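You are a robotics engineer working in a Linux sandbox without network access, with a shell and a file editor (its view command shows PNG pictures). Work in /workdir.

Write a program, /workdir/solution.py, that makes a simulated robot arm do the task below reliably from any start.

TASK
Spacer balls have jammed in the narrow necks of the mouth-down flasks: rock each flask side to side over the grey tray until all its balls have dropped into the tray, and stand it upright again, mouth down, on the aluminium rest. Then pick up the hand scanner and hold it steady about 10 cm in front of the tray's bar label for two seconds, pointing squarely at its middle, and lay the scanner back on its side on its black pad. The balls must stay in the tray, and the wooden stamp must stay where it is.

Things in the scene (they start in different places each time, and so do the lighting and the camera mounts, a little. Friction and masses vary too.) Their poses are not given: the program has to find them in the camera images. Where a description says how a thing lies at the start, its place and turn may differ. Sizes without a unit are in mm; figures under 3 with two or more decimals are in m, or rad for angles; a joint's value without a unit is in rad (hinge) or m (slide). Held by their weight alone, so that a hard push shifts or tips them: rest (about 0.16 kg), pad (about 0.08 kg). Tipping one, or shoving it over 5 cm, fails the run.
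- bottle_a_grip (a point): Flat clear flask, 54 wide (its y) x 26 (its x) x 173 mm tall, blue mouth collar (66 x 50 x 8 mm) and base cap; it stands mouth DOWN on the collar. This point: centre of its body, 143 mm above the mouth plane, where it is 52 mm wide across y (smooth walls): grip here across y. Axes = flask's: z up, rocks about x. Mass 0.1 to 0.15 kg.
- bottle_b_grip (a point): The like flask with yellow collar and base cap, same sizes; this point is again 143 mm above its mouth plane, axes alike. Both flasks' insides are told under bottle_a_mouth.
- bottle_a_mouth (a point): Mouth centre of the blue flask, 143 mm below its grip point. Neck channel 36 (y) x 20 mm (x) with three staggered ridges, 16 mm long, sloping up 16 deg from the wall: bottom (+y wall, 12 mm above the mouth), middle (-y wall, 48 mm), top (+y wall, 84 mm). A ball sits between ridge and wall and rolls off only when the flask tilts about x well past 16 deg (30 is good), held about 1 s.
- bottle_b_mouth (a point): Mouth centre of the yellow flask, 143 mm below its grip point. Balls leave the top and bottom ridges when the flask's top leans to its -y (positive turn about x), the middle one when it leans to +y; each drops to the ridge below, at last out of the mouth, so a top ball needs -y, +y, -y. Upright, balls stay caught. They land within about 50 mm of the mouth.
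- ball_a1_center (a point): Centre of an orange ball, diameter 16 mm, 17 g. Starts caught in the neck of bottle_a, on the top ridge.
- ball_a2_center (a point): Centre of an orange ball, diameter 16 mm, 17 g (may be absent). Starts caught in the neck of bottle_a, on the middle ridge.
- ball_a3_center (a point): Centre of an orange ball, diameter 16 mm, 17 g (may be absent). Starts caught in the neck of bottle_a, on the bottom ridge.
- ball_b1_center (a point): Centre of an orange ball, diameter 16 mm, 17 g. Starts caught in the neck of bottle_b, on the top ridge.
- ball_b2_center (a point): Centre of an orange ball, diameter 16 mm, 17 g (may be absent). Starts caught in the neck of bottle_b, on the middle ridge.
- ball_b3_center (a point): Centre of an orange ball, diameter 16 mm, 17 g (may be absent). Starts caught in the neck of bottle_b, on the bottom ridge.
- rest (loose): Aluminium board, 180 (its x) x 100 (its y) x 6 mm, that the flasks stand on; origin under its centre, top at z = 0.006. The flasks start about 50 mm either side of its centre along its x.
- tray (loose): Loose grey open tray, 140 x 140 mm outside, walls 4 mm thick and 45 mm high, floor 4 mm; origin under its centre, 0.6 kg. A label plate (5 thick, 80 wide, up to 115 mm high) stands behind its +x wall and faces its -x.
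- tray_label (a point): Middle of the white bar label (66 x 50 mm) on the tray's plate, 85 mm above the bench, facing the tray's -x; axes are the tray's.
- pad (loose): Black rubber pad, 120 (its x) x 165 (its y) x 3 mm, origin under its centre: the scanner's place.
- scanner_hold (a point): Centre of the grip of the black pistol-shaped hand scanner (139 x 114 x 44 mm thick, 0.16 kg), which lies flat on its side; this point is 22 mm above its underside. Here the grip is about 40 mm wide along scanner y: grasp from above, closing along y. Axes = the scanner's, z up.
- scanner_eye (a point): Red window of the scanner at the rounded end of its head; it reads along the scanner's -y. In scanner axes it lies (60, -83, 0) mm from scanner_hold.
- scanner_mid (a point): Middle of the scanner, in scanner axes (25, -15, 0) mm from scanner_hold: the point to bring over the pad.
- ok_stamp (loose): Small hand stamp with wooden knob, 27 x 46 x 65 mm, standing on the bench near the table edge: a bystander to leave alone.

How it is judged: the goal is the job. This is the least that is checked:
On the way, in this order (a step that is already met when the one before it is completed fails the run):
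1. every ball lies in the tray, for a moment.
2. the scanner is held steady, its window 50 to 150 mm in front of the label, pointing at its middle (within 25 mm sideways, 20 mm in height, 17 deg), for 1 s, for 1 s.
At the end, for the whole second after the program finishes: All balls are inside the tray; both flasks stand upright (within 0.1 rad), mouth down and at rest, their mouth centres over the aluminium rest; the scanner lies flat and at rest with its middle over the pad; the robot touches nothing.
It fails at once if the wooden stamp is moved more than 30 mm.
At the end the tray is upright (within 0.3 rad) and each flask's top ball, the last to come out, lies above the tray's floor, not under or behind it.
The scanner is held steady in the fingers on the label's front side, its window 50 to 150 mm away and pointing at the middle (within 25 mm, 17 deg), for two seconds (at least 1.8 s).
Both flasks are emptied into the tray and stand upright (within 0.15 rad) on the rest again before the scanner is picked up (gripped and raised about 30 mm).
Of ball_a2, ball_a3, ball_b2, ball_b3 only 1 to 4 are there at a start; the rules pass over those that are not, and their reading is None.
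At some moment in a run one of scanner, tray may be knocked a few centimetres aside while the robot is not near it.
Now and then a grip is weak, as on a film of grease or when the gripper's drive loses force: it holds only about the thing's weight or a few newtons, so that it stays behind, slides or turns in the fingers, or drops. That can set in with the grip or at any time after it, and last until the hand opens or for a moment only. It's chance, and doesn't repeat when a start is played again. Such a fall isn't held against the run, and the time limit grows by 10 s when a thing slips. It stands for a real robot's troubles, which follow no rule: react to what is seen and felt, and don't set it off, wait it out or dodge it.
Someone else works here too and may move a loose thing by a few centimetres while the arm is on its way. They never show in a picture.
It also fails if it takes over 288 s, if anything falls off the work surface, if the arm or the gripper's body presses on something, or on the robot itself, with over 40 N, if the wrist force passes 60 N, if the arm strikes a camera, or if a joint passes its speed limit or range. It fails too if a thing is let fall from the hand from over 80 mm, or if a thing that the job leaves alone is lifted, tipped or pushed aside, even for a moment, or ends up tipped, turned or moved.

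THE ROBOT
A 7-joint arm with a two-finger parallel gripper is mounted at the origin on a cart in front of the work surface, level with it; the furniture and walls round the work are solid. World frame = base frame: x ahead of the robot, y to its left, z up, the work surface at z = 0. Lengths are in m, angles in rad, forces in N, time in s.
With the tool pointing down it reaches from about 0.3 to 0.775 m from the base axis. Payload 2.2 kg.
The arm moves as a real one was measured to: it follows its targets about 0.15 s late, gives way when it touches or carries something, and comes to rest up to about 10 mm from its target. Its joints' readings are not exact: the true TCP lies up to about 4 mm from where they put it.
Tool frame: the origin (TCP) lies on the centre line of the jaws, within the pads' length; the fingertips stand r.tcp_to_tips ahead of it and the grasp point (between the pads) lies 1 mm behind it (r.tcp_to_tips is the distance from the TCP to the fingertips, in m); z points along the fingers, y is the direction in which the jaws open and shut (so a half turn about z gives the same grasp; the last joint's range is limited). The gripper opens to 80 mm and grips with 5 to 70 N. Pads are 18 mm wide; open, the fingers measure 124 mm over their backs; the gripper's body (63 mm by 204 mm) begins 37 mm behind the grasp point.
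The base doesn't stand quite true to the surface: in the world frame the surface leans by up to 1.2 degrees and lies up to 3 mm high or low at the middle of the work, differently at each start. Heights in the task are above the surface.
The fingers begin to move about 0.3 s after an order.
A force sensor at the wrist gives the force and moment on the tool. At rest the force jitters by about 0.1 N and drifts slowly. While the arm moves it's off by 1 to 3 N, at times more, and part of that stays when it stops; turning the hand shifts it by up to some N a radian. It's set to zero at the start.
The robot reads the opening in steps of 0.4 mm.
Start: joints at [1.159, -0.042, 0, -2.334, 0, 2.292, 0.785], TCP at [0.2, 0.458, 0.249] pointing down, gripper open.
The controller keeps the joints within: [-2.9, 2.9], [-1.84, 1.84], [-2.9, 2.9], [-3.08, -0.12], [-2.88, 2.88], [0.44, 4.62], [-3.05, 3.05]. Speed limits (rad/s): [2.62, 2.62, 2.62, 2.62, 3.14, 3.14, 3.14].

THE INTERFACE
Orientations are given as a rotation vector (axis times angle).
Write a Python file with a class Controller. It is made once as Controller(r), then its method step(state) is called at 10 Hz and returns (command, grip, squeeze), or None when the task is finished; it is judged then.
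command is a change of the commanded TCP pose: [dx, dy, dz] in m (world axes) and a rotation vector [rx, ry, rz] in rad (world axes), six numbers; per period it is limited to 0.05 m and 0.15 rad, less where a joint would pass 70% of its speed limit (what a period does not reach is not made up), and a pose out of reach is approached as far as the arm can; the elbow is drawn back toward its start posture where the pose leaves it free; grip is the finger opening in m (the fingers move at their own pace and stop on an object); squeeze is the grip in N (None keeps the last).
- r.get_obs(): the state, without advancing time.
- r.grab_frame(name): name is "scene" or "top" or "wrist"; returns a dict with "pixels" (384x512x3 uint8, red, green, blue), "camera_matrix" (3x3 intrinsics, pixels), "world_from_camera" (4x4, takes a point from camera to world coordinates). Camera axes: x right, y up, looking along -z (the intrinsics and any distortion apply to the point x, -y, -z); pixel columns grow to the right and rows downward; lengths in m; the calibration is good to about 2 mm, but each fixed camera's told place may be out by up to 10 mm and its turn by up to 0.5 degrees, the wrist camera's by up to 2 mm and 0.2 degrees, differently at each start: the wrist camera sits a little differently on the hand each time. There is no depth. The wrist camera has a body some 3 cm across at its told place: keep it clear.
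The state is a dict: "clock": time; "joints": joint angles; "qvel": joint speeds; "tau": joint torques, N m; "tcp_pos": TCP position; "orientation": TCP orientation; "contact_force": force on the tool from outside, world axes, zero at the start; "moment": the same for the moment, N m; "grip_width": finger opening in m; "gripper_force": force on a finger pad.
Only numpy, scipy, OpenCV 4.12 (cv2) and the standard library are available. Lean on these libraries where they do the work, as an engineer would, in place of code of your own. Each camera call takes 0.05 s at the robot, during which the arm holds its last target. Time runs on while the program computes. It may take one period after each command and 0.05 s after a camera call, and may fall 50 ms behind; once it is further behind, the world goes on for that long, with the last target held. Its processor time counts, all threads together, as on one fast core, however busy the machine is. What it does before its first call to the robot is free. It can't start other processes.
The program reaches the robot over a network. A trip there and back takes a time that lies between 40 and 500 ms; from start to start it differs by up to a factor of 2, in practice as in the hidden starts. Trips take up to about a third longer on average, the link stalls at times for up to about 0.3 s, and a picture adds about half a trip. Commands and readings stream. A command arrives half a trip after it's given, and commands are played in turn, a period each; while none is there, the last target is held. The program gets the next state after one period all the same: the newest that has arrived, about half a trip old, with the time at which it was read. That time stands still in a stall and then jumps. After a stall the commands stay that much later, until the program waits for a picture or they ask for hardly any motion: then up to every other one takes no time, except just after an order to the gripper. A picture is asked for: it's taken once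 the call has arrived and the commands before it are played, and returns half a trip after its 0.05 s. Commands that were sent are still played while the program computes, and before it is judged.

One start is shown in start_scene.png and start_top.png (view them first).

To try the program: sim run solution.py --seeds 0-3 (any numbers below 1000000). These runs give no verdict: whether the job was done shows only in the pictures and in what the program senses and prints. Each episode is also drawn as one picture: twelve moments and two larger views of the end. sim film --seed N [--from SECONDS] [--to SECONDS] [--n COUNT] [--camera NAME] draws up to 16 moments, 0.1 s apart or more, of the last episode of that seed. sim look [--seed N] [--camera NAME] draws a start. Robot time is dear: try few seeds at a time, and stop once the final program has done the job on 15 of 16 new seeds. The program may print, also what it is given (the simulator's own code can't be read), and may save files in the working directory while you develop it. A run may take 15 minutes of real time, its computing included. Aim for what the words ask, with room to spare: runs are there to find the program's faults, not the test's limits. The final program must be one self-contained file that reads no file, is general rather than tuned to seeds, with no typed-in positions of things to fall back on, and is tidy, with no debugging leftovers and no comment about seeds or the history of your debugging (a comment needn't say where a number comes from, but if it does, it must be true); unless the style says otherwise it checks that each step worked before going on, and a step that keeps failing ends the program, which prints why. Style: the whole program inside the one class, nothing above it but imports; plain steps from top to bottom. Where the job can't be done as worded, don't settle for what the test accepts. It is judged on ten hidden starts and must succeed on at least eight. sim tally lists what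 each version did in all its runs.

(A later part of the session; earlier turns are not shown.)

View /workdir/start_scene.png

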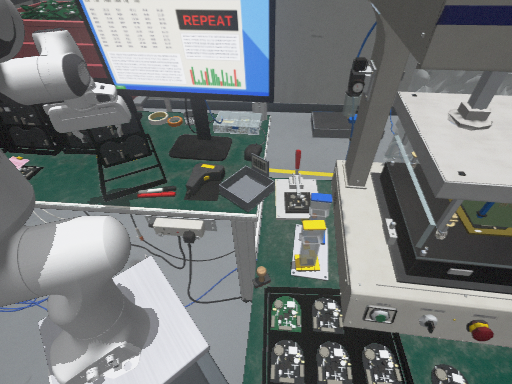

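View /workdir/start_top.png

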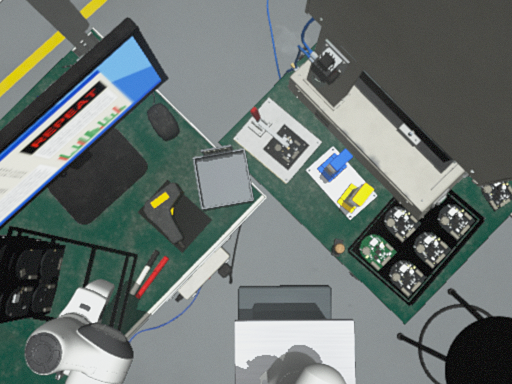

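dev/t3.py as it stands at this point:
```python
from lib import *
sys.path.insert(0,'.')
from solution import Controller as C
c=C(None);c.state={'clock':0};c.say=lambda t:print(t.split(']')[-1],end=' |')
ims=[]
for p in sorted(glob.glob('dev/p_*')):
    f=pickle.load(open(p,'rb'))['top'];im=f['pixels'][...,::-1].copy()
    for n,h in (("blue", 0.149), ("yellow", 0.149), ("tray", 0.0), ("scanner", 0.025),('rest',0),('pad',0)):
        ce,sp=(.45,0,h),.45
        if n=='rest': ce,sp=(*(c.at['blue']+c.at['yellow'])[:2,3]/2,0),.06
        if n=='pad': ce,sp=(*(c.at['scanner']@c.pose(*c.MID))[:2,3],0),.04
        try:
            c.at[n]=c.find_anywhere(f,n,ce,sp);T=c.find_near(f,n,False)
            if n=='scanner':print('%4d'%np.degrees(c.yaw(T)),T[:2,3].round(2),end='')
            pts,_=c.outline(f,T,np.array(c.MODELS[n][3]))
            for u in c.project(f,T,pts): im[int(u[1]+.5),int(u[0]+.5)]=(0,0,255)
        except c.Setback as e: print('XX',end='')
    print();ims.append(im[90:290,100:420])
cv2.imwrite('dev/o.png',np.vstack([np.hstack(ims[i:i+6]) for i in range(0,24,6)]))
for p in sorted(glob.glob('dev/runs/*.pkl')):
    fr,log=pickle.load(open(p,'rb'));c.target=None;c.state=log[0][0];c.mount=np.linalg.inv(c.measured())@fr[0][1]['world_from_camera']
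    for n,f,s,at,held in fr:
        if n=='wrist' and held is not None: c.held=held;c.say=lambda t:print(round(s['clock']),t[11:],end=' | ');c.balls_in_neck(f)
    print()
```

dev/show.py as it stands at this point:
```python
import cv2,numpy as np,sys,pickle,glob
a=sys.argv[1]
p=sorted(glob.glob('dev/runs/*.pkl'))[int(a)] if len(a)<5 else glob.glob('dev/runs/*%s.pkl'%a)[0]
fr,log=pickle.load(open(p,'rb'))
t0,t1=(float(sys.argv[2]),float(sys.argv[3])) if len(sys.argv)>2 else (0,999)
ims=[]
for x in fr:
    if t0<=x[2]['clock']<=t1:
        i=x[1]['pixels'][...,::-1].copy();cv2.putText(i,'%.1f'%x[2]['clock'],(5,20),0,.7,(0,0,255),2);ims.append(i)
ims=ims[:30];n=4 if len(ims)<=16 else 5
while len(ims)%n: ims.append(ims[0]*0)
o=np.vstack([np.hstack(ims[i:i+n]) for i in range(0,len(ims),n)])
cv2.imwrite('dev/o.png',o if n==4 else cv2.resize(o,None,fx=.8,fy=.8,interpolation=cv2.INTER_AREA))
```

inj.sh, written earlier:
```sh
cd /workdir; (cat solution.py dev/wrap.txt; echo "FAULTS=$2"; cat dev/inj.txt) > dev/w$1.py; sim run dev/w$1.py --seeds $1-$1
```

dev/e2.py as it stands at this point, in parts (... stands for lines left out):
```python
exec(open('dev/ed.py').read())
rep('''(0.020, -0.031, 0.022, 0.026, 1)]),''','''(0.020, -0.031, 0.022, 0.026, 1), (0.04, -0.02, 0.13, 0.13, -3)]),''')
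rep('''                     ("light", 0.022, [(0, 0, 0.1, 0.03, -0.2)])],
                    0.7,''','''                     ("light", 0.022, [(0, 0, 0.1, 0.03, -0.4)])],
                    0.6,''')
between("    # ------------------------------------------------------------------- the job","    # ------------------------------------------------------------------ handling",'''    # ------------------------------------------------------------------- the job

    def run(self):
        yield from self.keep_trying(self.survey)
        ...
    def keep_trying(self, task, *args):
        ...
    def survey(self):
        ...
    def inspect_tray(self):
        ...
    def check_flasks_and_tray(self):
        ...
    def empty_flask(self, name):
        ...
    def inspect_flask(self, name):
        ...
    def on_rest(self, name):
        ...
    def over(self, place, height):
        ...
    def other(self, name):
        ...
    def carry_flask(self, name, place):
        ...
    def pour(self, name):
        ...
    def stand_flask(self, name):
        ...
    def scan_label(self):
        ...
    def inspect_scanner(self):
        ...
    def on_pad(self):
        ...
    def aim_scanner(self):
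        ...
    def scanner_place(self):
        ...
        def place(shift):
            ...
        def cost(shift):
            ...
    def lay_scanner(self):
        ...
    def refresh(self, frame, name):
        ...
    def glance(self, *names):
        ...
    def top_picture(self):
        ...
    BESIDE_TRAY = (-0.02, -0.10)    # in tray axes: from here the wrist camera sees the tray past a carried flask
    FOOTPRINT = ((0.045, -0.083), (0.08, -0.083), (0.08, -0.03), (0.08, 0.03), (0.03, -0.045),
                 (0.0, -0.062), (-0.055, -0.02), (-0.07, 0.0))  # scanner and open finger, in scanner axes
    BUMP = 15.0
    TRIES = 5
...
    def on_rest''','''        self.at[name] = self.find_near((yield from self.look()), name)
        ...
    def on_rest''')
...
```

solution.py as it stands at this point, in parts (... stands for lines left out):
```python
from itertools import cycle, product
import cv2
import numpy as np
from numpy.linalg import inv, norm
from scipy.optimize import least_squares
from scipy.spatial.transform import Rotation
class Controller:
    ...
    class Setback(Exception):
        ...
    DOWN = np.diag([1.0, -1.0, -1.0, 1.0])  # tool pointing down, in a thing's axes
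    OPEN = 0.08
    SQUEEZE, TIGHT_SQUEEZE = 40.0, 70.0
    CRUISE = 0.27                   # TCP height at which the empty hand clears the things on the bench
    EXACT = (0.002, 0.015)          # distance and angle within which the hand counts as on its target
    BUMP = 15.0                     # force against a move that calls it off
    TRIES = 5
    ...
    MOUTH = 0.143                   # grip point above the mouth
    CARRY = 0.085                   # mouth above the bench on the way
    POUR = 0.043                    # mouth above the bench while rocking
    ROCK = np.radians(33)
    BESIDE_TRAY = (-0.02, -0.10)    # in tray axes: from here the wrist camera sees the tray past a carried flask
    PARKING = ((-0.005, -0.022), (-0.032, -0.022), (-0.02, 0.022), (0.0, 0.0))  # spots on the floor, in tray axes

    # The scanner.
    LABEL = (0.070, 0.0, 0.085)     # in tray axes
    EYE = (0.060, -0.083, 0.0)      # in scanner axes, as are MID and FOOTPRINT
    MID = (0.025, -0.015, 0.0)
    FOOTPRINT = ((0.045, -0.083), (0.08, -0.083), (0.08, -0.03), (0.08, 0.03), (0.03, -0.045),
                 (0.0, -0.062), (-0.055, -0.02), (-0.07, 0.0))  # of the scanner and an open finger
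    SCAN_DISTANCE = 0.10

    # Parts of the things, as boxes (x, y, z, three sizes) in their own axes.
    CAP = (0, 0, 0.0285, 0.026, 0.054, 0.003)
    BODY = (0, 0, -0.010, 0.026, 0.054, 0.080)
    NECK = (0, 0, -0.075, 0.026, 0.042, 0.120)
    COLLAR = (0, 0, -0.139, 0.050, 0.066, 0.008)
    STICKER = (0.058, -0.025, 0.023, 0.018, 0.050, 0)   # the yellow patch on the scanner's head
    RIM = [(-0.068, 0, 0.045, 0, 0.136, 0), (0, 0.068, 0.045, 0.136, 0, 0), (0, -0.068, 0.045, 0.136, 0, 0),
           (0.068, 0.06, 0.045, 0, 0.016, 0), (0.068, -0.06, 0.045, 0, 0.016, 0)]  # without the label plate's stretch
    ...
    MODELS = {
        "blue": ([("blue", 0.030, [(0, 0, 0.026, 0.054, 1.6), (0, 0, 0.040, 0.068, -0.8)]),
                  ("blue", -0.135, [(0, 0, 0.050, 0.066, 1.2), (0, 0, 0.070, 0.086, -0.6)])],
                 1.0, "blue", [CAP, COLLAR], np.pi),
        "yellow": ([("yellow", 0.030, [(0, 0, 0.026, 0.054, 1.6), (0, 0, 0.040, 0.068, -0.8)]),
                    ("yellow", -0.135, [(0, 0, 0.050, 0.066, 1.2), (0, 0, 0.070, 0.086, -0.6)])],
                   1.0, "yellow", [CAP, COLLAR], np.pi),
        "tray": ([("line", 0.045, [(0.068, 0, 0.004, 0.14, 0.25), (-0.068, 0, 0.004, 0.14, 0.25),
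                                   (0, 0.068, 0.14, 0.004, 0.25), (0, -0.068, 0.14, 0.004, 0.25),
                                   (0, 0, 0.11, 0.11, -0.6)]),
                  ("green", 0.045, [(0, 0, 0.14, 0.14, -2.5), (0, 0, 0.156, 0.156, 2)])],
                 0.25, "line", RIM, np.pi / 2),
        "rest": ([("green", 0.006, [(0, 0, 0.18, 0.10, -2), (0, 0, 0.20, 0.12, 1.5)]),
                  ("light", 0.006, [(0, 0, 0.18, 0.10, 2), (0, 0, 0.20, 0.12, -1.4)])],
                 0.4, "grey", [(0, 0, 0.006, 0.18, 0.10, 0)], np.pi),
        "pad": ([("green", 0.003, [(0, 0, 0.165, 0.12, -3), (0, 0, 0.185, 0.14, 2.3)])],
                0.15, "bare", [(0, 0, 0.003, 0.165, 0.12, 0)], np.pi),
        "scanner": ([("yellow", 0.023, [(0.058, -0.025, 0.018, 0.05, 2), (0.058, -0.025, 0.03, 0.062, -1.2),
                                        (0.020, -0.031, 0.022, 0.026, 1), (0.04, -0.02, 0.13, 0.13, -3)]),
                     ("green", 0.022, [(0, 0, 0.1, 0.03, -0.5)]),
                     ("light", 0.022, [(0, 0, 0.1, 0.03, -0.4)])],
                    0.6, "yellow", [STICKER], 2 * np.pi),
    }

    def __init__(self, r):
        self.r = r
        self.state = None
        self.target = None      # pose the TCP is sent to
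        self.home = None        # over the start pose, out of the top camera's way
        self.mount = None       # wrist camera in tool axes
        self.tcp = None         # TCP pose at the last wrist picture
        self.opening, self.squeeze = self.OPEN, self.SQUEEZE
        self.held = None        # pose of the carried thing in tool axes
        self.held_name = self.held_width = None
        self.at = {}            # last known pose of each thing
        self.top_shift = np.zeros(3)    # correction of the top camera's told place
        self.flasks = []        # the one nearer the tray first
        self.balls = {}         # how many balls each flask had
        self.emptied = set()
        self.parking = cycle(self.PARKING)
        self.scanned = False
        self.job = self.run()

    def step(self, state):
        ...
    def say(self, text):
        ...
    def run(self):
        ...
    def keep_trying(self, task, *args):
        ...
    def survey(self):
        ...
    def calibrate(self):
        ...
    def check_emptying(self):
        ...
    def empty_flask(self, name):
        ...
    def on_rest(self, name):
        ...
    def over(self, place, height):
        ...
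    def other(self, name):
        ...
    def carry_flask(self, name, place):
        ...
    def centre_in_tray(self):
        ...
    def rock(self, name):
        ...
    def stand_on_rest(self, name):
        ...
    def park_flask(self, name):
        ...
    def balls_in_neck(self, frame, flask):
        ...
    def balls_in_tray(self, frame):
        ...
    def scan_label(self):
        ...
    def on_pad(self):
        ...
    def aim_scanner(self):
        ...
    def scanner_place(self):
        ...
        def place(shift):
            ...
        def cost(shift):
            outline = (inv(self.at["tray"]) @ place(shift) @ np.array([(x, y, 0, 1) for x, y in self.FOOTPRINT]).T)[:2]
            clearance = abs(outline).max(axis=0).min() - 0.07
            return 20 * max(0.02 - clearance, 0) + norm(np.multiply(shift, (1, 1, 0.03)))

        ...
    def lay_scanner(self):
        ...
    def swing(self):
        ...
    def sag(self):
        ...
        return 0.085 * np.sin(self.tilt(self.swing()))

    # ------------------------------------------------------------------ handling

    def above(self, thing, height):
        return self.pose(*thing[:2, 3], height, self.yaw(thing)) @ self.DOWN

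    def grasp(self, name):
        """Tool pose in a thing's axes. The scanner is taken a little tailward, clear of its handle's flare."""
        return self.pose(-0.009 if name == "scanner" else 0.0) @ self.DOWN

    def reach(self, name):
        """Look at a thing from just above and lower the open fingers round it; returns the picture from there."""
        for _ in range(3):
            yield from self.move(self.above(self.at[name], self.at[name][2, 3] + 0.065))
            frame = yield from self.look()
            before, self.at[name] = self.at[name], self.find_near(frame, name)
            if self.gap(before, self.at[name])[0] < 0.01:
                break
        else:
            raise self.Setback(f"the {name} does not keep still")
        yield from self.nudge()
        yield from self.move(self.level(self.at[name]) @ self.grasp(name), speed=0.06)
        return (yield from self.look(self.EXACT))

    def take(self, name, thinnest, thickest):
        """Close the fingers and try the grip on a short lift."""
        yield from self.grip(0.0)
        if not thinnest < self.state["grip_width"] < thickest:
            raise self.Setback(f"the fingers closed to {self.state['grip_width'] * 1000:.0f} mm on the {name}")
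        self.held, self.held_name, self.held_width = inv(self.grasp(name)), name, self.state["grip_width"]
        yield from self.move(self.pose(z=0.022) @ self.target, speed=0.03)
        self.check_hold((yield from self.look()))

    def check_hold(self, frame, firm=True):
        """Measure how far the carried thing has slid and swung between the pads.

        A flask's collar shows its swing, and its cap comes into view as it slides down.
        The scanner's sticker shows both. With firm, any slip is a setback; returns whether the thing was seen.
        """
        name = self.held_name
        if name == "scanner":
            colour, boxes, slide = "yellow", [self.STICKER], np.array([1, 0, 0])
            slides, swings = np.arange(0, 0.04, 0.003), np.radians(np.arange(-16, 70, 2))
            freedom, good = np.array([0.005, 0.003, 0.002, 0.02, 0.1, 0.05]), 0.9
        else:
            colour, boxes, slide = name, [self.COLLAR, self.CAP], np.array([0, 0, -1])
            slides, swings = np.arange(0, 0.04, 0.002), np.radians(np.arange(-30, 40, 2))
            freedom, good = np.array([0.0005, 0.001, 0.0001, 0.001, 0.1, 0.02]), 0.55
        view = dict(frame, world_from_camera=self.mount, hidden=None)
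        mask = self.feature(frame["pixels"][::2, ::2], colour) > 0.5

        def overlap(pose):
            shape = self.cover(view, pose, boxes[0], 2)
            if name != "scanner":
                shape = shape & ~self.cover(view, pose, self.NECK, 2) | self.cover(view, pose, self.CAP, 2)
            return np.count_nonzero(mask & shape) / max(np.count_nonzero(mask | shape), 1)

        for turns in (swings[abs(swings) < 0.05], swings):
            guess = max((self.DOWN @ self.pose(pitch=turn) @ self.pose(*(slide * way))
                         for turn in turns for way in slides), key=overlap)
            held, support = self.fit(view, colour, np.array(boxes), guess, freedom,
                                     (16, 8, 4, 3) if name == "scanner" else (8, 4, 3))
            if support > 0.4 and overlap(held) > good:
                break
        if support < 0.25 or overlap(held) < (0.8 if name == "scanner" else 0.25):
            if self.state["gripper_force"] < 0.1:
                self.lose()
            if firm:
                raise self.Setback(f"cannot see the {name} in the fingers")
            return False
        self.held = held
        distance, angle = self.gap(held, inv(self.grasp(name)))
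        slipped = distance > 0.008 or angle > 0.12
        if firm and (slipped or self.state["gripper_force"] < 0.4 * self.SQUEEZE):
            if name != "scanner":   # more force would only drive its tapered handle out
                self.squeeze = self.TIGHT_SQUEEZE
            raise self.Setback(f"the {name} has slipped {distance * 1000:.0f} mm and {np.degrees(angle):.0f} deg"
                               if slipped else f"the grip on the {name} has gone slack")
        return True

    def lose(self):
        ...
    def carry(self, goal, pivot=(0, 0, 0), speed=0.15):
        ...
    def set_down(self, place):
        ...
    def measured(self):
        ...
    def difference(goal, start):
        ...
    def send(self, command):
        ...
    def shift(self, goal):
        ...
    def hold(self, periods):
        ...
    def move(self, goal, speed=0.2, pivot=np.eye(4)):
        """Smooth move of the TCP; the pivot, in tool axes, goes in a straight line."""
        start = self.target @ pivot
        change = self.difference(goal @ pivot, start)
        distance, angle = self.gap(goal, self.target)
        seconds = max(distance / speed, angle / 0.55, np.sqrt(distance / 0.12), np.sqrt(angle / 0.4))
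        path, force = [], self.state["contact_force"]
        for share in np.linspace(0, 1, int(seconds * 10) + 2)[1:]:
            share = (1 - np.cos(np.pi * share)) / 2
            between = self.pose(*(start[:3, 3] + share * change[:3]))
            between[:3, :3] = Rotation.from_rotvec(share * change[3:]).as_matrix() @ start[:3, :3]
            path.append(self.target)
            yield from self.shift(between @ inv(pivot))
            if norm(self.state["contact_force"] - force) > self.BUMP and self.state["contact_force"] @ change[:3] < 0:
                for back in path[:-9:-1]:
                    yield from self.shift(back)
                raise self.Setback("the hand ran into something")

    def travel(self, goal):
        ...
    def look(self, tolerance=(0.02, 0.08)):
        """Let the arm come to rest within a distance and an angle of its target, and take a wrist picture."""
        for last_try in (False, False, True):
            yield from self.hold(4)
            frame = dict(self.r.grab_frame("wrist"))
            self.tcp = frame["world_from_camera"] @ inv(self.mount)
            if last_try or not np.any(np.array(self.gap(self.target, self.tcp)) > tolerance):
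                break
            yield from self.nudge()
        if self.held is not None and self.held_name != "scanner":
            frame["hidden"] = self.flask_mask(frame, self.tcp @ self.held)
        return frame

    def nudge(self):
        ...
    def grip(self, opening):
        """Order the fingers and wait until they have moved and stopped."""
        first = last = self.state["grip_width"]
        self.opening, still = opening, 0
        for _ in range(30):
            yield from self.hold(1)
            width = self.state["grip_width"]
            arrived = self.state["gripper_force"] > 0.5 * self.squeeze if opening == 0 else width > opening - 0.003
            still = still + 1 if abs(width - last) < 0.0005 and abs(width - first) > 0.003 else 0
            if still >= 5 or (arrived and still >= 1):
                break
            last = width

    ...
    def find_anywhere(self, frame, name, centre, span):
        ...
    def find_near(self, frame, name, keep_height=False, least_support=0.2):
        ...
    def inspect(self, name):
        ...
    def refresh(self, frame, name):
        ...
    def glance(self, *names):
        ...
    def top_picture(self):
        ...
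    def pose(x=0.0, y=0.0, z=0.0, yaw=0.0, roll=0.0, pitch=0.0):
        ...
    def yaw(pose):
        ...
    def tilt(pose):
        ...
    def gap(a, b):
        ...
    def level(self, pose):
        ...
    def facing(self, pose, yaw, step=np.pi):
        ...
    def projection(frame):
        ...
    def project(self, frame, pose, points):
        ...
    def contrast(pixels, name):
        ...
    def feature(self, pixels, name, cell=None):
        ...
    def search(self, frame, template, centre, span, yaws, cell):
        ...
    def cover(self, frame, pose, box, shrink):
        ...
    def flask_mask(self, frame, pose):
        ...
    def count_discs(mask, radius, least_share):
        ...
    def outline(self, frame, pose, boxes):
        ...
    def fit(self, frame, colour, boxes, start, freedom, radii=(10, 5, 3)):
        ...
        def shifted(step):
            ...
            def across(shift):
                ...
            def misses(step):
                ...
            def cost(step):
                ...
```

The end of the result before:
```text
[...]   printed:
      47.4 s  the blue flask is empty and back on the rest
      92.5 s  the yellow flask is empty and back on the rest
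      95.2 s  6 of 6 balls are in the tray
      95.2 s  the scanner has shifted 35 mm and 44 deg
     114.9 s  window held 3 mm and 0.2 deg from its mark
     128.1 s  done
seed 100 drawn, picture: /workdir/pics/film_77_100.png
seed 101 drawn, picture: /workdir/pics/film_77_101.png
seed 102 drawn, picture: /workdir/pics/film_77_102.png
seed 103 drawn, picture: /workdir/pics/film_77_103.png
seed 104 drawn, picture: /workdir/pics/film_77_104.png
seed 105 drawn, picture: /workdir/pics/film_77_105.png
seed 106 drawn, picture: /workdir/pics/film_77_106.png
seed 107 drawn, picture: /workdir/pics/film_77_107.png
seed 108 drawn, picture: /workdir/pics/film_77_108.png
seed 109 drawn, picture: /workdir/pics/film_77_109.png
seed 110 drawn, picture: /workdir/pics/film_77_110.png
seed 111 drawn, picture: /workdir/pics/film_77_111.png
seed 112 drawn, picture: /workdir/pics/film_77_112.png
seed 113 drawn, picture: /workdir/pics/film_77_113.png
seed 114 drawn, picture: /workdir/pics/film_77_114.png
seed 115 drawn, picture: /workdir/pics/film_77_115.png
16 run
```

```bash
cd /workdir; sim film --seed 104 --from 102 --to 111.8 --n 12 --camera wrist; sim film --seed 112 --from 96 --to 110 --n 12 --camera wrist; sim film --seed 111 --from 100 --to 130 --n 16 --camera wrist; ls -t pics | head -3
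```

View /workdir/pics/film_77_104.png

```text
picture: /workdir/pics/part_0_104.png
picture: /workdir/pics/part_1_112.png
picture: /workdir/pics/part_2_111.png
part_2_111.png
part_1_112.png
part_0_104.png
```

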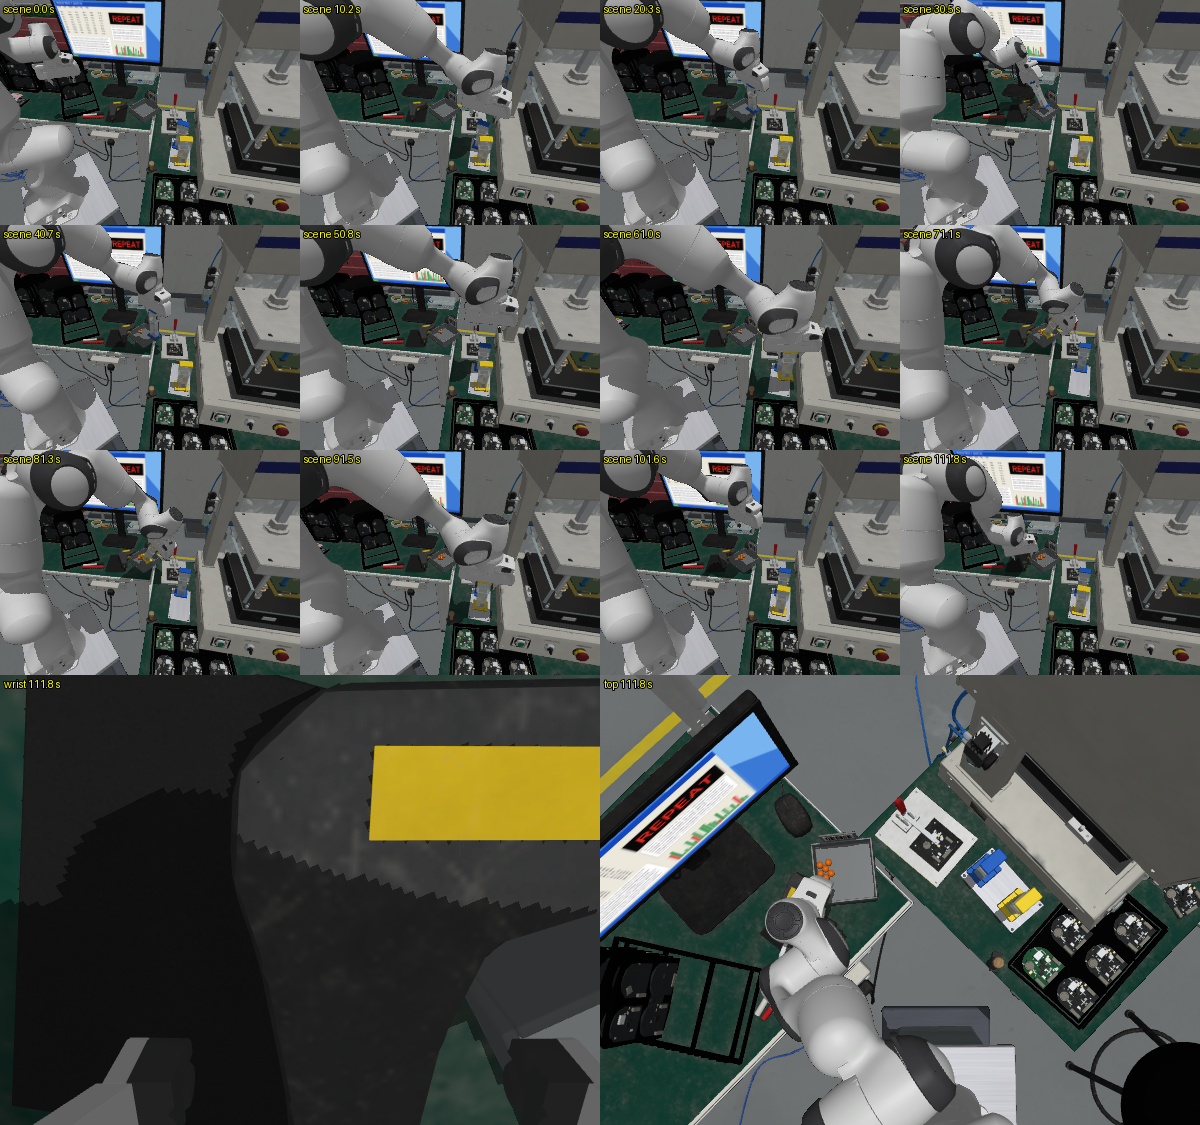

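View /workdir/pics/part_0_104.png

View /workdir/pics/part_1_112.png

View /workdir/pics/part_2_111.png

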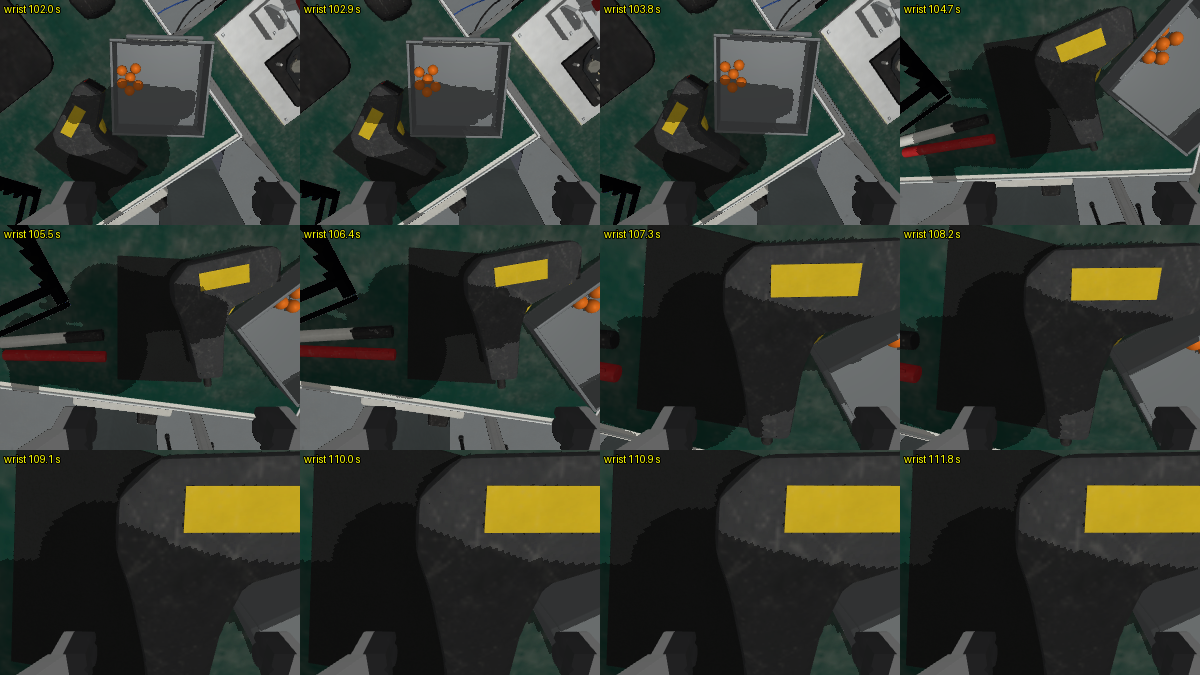

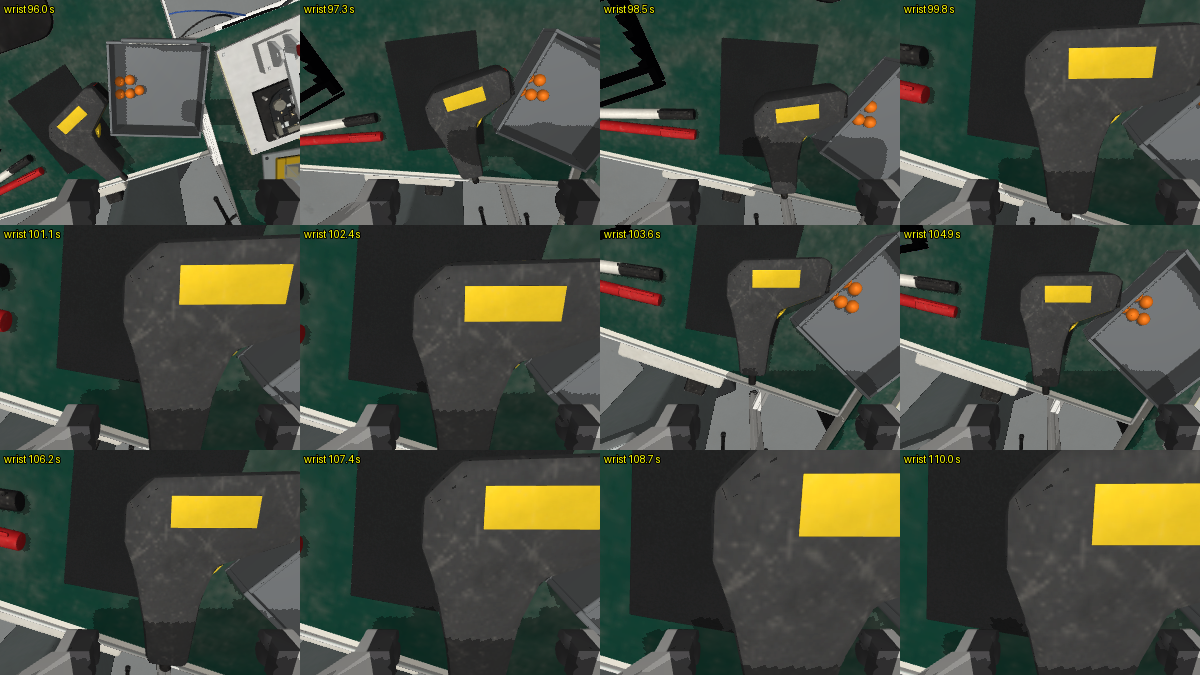

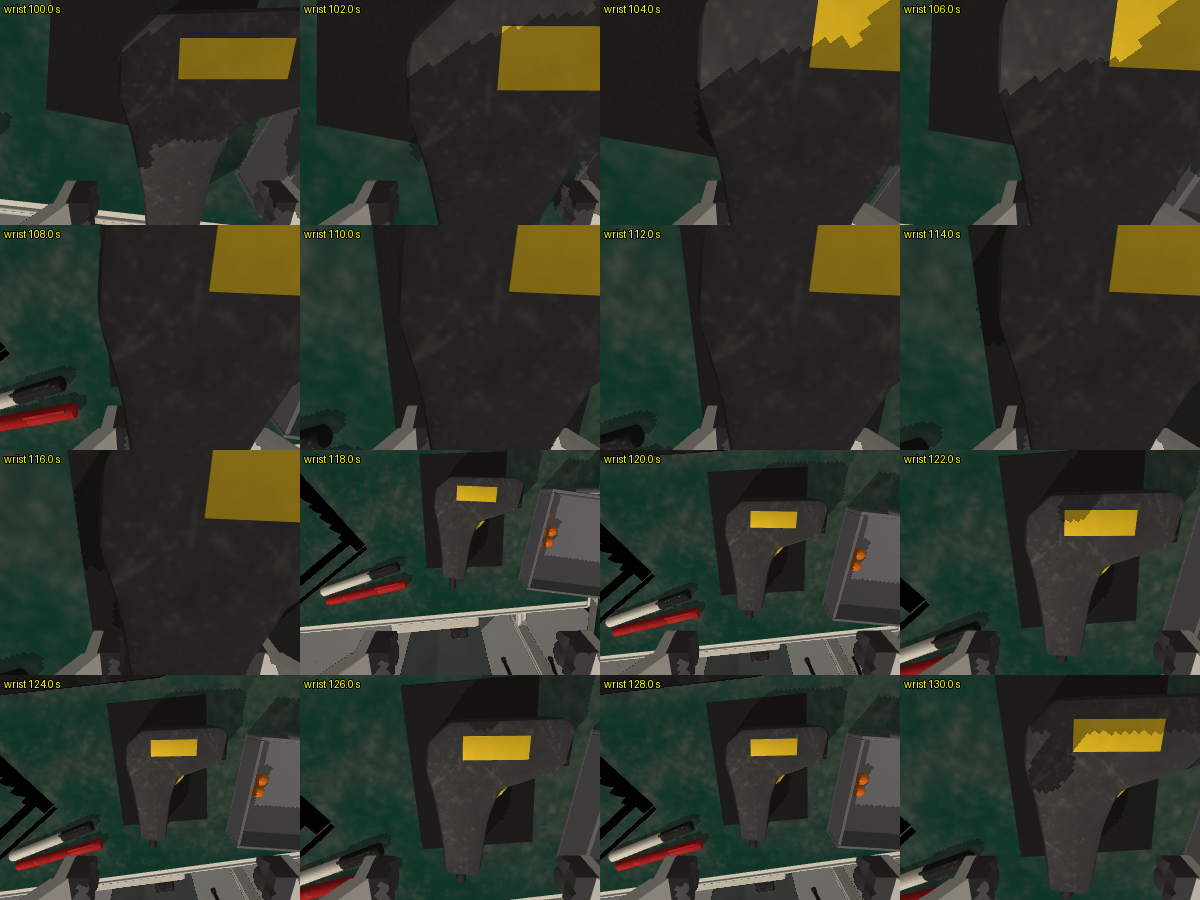

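```bash
cd /workdir; cp solution.py dev/solution_v1.py; cat > dev/e14.py <<'E'
exec(open('dev/ed.py').read())
between("    def grasp(self, name)","    def reach(self",'''    def clearance(self, pose, points):
        """Least distance from the tray's outside to some points (x, y) in a pose's axes."""
        in_tray = inv(self.at["tray"]) @ pose @ np.array([(x, y, 0, 1) for x, y in points]).T
        return abs(in_tray[:2]).max(axis=0).min() - 0.07

    def choose_grasp(self, name):
        """Tool pose in a thing's axes, and the opening to come down with."""
        if name != "scanner":
            return self.DOWN, self.OPEN

        def room(grip):
            along, opening = grip
            fingers = product(along + np.linspace(-0.011, 0.011, 5),
                              np.outer((-1, 1), opening / 2 + np.linspace(0, 0.022, 5)).ravel())
            return min(self.clearance(self.at[name], fingers), 0.007)

        leaning = self.tilt(self.at[name]) > 0.15
        along, opening = self.SCANNER_GRIPS[0] if leaning else max(self.SCANNER_GRIPS, key=room)
        return self.pose(along) @ self.DOWN, opening

''')
rep('''        yield from self.nudge()
        yield from self.move(self.level(self.at[name]) @ self.grasp(name), speed=0.06)
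''','''        self.grasp, opening = self.choose_grasp(name)
        if opening < self.opening:
            yield from self.grip(opening)
        yield from self.nudge()
        yield from self.move(self.level(self.at[name]) @ self.grasp, speed=0.05)
''')
s=s.replace("inv(self.grasp(name))","inv(self.grasp)")
rep("        self.held = None        # pose","        self.grasp = None       # tool pose chosen for the thing being picked up, in its axes\n        self.held = None        # pose")
rep('''    SCAN_DISTANCE = 0.10
''','''    # Place along the handle and opening, best first: all are tailward of the handle's flare,
    # and the later ones leave more room when the tray stands close by.
    SCANNER_GRIPS = ((-0.009, 0.08), (-0.009, 0.058), (-0.015, 0.056), (-0.021, 0.054), (-0.027, 0.052))
    SCAN_DISTANCE = 0.10
''')
rep('''            outline = (inv(self.at["tray"]) @ place(shift) @ np.array([(x, y, 0, 1) for x, y in self.FOOTPRINT]).T)[:2]
            clearance = abs(outline).max(axis=0).min() - 0.07
            return 20 * max(0.02 - clearance, 0) + norm(np.multiply(shift, (1, 1, 0.03)))
''','''            too_close = max(0.02 - self.clearance(place(shift), self.FOOTPRINT), 0)
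            return 20 * too_close + norm(np.multiply(shift, (1, 1, 0.03)))
''')
rep("np.arange(0, 0.04, 0.003)","np.arange(0, 0.046, 0.003)")
rep("if opening == 0 else width > opening - 0.003","if opening == 0 else abs(width - opening) < 0.003")
rep('''            if last_try or not np.any(np.array(self.gap(self.target, self.tcp)) > tolerance):
                break
            yield from self.nudge()
''','''            if not np.any(np.array(self.gap(self.target, self.tcp)) > tolerance):
                break
            yield from self.hold(1)
            if norm(self.state["contact_force"]) > self.BLOCKED:
                yield from self.move(self.pose(z=max(self.tcp[2, 3] - self.target[2, 3], 0) + 0.03) @ self.target)
                raise self.Setback("something keeps the hand from its target")
            if not last_try:
                yield from self.nudge()
''')
rep('''    TRIES = 5
''','''    BLOCKED = 10.0                  # force at rest above which the hand is not pushed on toward its target
    TRIES = 5
''')
rep(''',
                                        (0.020, -0.031, 0.022, 0.026, 1), (0.04, -0.02, 0.13, 0.13, -3)]),''',''',
                                        (0.020, -0.031, 0.022, 0.026, 1)]),''')
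save()
E
python3 dev/e14.py; awk 'length>120' solution.py
sed -i 's/c.say=lambda t:print(t.split.*$/c.say=lambda t:None/' dev/t3.py; python3 dev/t3.py 2>&1 | head -24 | paste - - - -
cat > dev/skip.txt <<'E'

_W = Controller
class Controller(_W):
    """test harness: leave the flasks out, wait for the knock, then do the scanner part"""
    def empty_flask(s,name):
        while s.state['clock']<WAIT: yield from s.hold(5)
    def choose_grasp(s,name):
        g=super().choose_grasp(name); s.say('grasp %.3f %.3f'%(g[0][0,3],g[1])); return g
    def search(s,frame,template,*a):
        o=super().search(frame,template,*a)
        if template is s.MODELS['scanner'][0]: s.say('score %.2f'%o[1])
        return o
E
mv dev/runs/* dev/old
for p in "104 24" "112 43" "111 12"; do set -- $p; (cat solution.py dev/wrap.txt; echo "WAIT=$2"; cat dev/skip.txt) > dev/w$1.py; sim run dev/w$1.py --seeds $1-$1 > dev/k$1.log & done; wait; cat dev/k1*.log
```

```text
  60 [0.39 0.33]	  60 [0.4  0.33]	  59 [0.42 0.35]	  60 [0.38 0.36]
  46 [0.39 0.39]	  48 [0.41 0.36]	  25 [0.42 0.35]	  37 [0.39 0.33]
  55 [0.38 0.35]	  47 [0.39 0.37]	  37 [0.41 0.36]	  43 [0.41 0.38]
  55 [0.41 0.34]	  52 [0.41 0.36]	  40 [0.38 0.34]	  55 [0.39 0.37]
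  47 [0.36 0.34]	  53 [0.37 0.32]	  35 [0.41 0.34]	  47 [0.42 0.35]
  59 [0.4  0.37]	  61 [0.39 0.34]	  60 [0.4  0.34]	  56 [0.38 0.36]
seed 104: ran (63.96 s, 0.59 s of it while the program computed)
  peaks (forces smoothed over 0.04 s; joint_speed as a share of its limit): {'wrist_N': 10.88, 'joint_speed': 0.35}; upsets: ['scanner knocked at 22.2 s']
  printed:
    id 1799232985564747
       0.4 s  score 1.42
      26.5 s  0 of 0 balls are in the tray
      26.5 s  score -0.10
      29.6 s  score 1.26
      31.6 s  score 1.31
      31.6 s  grasp -0.027 0.052
      48.2 s  window held 2 mm and 0.2 deg from its mark
      62.1 s  score 1.16
      62.1 s  done
seed 104 drawn, picture: /workdir/pics/film_78_104.png
1 run
seed 111: ran (49.55 s, 0.55 s of it while the program computed)
  peaks (forces smoothed over 0.04 s; joint_speed as a share of its limit): {'wrist_N': 7.42, 'joint_speed': 0.38}; upsets: ['scanner knocked at 9.8 s']
  printed:
    id 1799232986079807
       0.4 s  score 1.44
      14.0 s  0 of 0 balls are in the tray
      14.0 s  score 0.00
      16.4 s  score 0.89
      18.3 s  score 0.96
      18.3 s  grasp -0.009 0.058
      34.3 s  window held 3 mm and 1.1 deg from its mark
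      47.9 s  score 1.05
      47.9 s  done
seed 111 drawn, picture: /workdir/pics/film_80_111.png
1 run
seed 112: ran (79.16 s, 0.65 s of it while the program computed)
  peaks (forces smoothed over 0.04 s; joint_speed as a share of its limit): {'wrist_N': 6.87, 'joint_speed': 0.4}; upsets: ['scanner knocked at 41.1 s']
  printed:
    id 1799232985490547
       0.3 s  score 1.39
      45.4 s  0 of 0 balls are in the tray
      45.4 s  score -0.05
      48.0 s  score 1.17
      49.8 s  score 1.16
      49.8 s  grasp -0.027 0.052
      63.5 s  window held 1 mm and 0.8 deg from its mark
      77.4 s  score 1.27
      77.4 s  done
seed 112 drawn, picture: /workdir/pics/film_79_112.png
1 run
```

```bash
cd /workdir; sed -i 's/0.6, "yellow", \[STICKER\]/0.5, "yellow", [STICKER]/' solution.py
cat > dev/f1.txt <<'E'

_V = Controller
class Controller(_V):
    first=True
    def choose_grasp(s,name):
        g=super().choose_grasp(name)
        if s.first: s.first=False; s.say('FORCE wide grasp'); return s.pose(-.009)@s.DOWN,.08
        return g
E
cat > dev/f2.txt <<'E'

_V = Controller
class Controller(_V):
    done=()
    def inspect(s,name):
        if name!='tray' and name not in s.done:
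            s.done+=(name,); s.at[name]=s.pose(-.11,.07)@s.at[name]; s.say('FORCE wrong place '+name)
        return (yield from super().inspect(name))
E
(cat solution.py dev/wrap.txt; echo "WAIT=24"; cat dev/skip.txt dev/f1.txt) > dev/wa.py; cat solution.py dev/wrap.txt dev/f2.txt > dev/wb.py
sim run dev/wa.py --seeds 104-104 > dev/ka.log & sim run dev/wb.py --seeds 20-20 > dev/kb.log & bash dev/inj.sh 16 "[('scanner','s.n>70',.02,6)]" > dev/kc.log; wait; cat dev/k[abc].log | grep -v score
```

```text
seed 104: ran (69.58 s, 0.66 s of it while the program computed)
  peaks (forces smoothed over 0.04 s; joint_speed as a share of its limit): {'wrist_N': 34.82, 'joint_speed': 0.36}; upsets: ['scanner knocked at 22.2 s']
  printed:
    id 1799233389080503
      26.1 s  0 of 0 balls are in the tray
      31.1 s  grasp -0.027 0.052
      31.1 s  FORCE wide grasp
      33.9 s  setback: the hand ran into something
      34.5 s  setback: the hand ran into something
      38.4 s  grasp -0.027 0.052
      54.0 s  window held 1 mm and 0.1 deg from its mark
      67.7 s  done
seed 104 drawn, picture: /workdir/pics/film_82_104.png
1 run
seed 20: ran (167.52 s, 2.02 s of it while the program computed)
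  peaks (forces smoothed over 0.04 s; joint_speed as a share of its limit): {'wrist_N': 10.34, 'joint_speed': 0.44}; upsets: ['tray was moved 26 mm at 3.6 s']
  printed:
    id 1799233390507347
       6.8 s  setback: the tray has moved
      12.4 s  FORCE wrong place blue
      65.1 s  the blue flask is empty and back on the rest
      65.1 s  FORCE wrong place yellow
     122.2 s  the yellow flask is empty and back on the rest
     125.2 s  5 of 5 balls are in the tray
     125.2 s  FORCE wrong place scanner
     151.5 s  window held 2 mm and 0.3 deg from its mark
     165.5 s  done
seed 20 drawn, picture: /workdir/pics/film_83_20.png
1 run
seed 16: ran (159.38 s, 2.14 s of it while the program computed)
  peaks (forces smoothed over 0.04 s; joint_speed as a share of its limit): {'wrist_N': 8.64, 'joint_speed': 0.39}; upsets: ['tray was moved 20 mm at 3.4 s']
  printed:
    id 1799233389334467
       6.5 s  setback: the tray has moved
      55.8 s  the yellow flask is empty and back on the rest
     104.7 s  the blue flask is empty and back on the rest
     107.5 s  5 of 5 balls are in the tray
     126.8 s  INJECT s.n>70
     128.5 s  setback: the scanner has left the fingers
     139.1 s  setback: cannot see the scanner
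     143.7 s  setback: cannot find the scanner
     150.6 s  setback: cannot find the scanner
     157.4 s  setback: cannot find the scanner
     157.4 s  giving up: scan_label keeps failing: cannot find the scanner
seed 16 drawn, picture: /workdir/pics/film_81_16.png
1 run
```

```bash
cd /workdir; cat > dev/e15.py <<'E'
exec(open('dev/ed.py').read())
rep('''        path, force = [], self.state["contact_force"]
''','''        path = []
''')
rep('''            if norm(self.state["contact_force"] - force) > self.BUMP and self.state["contact_force"] @ change[:3] < 0:
''','''            force = self.state["contact_force"]
            if norm(force) > self.BUMP and force @ (self.target - path[-1])[:3, 3] < 0:
''')
save()
E
python3 dev/e15.py; python3 dev/show.py 334467 127 145
```

View /workdir/dev/o.png

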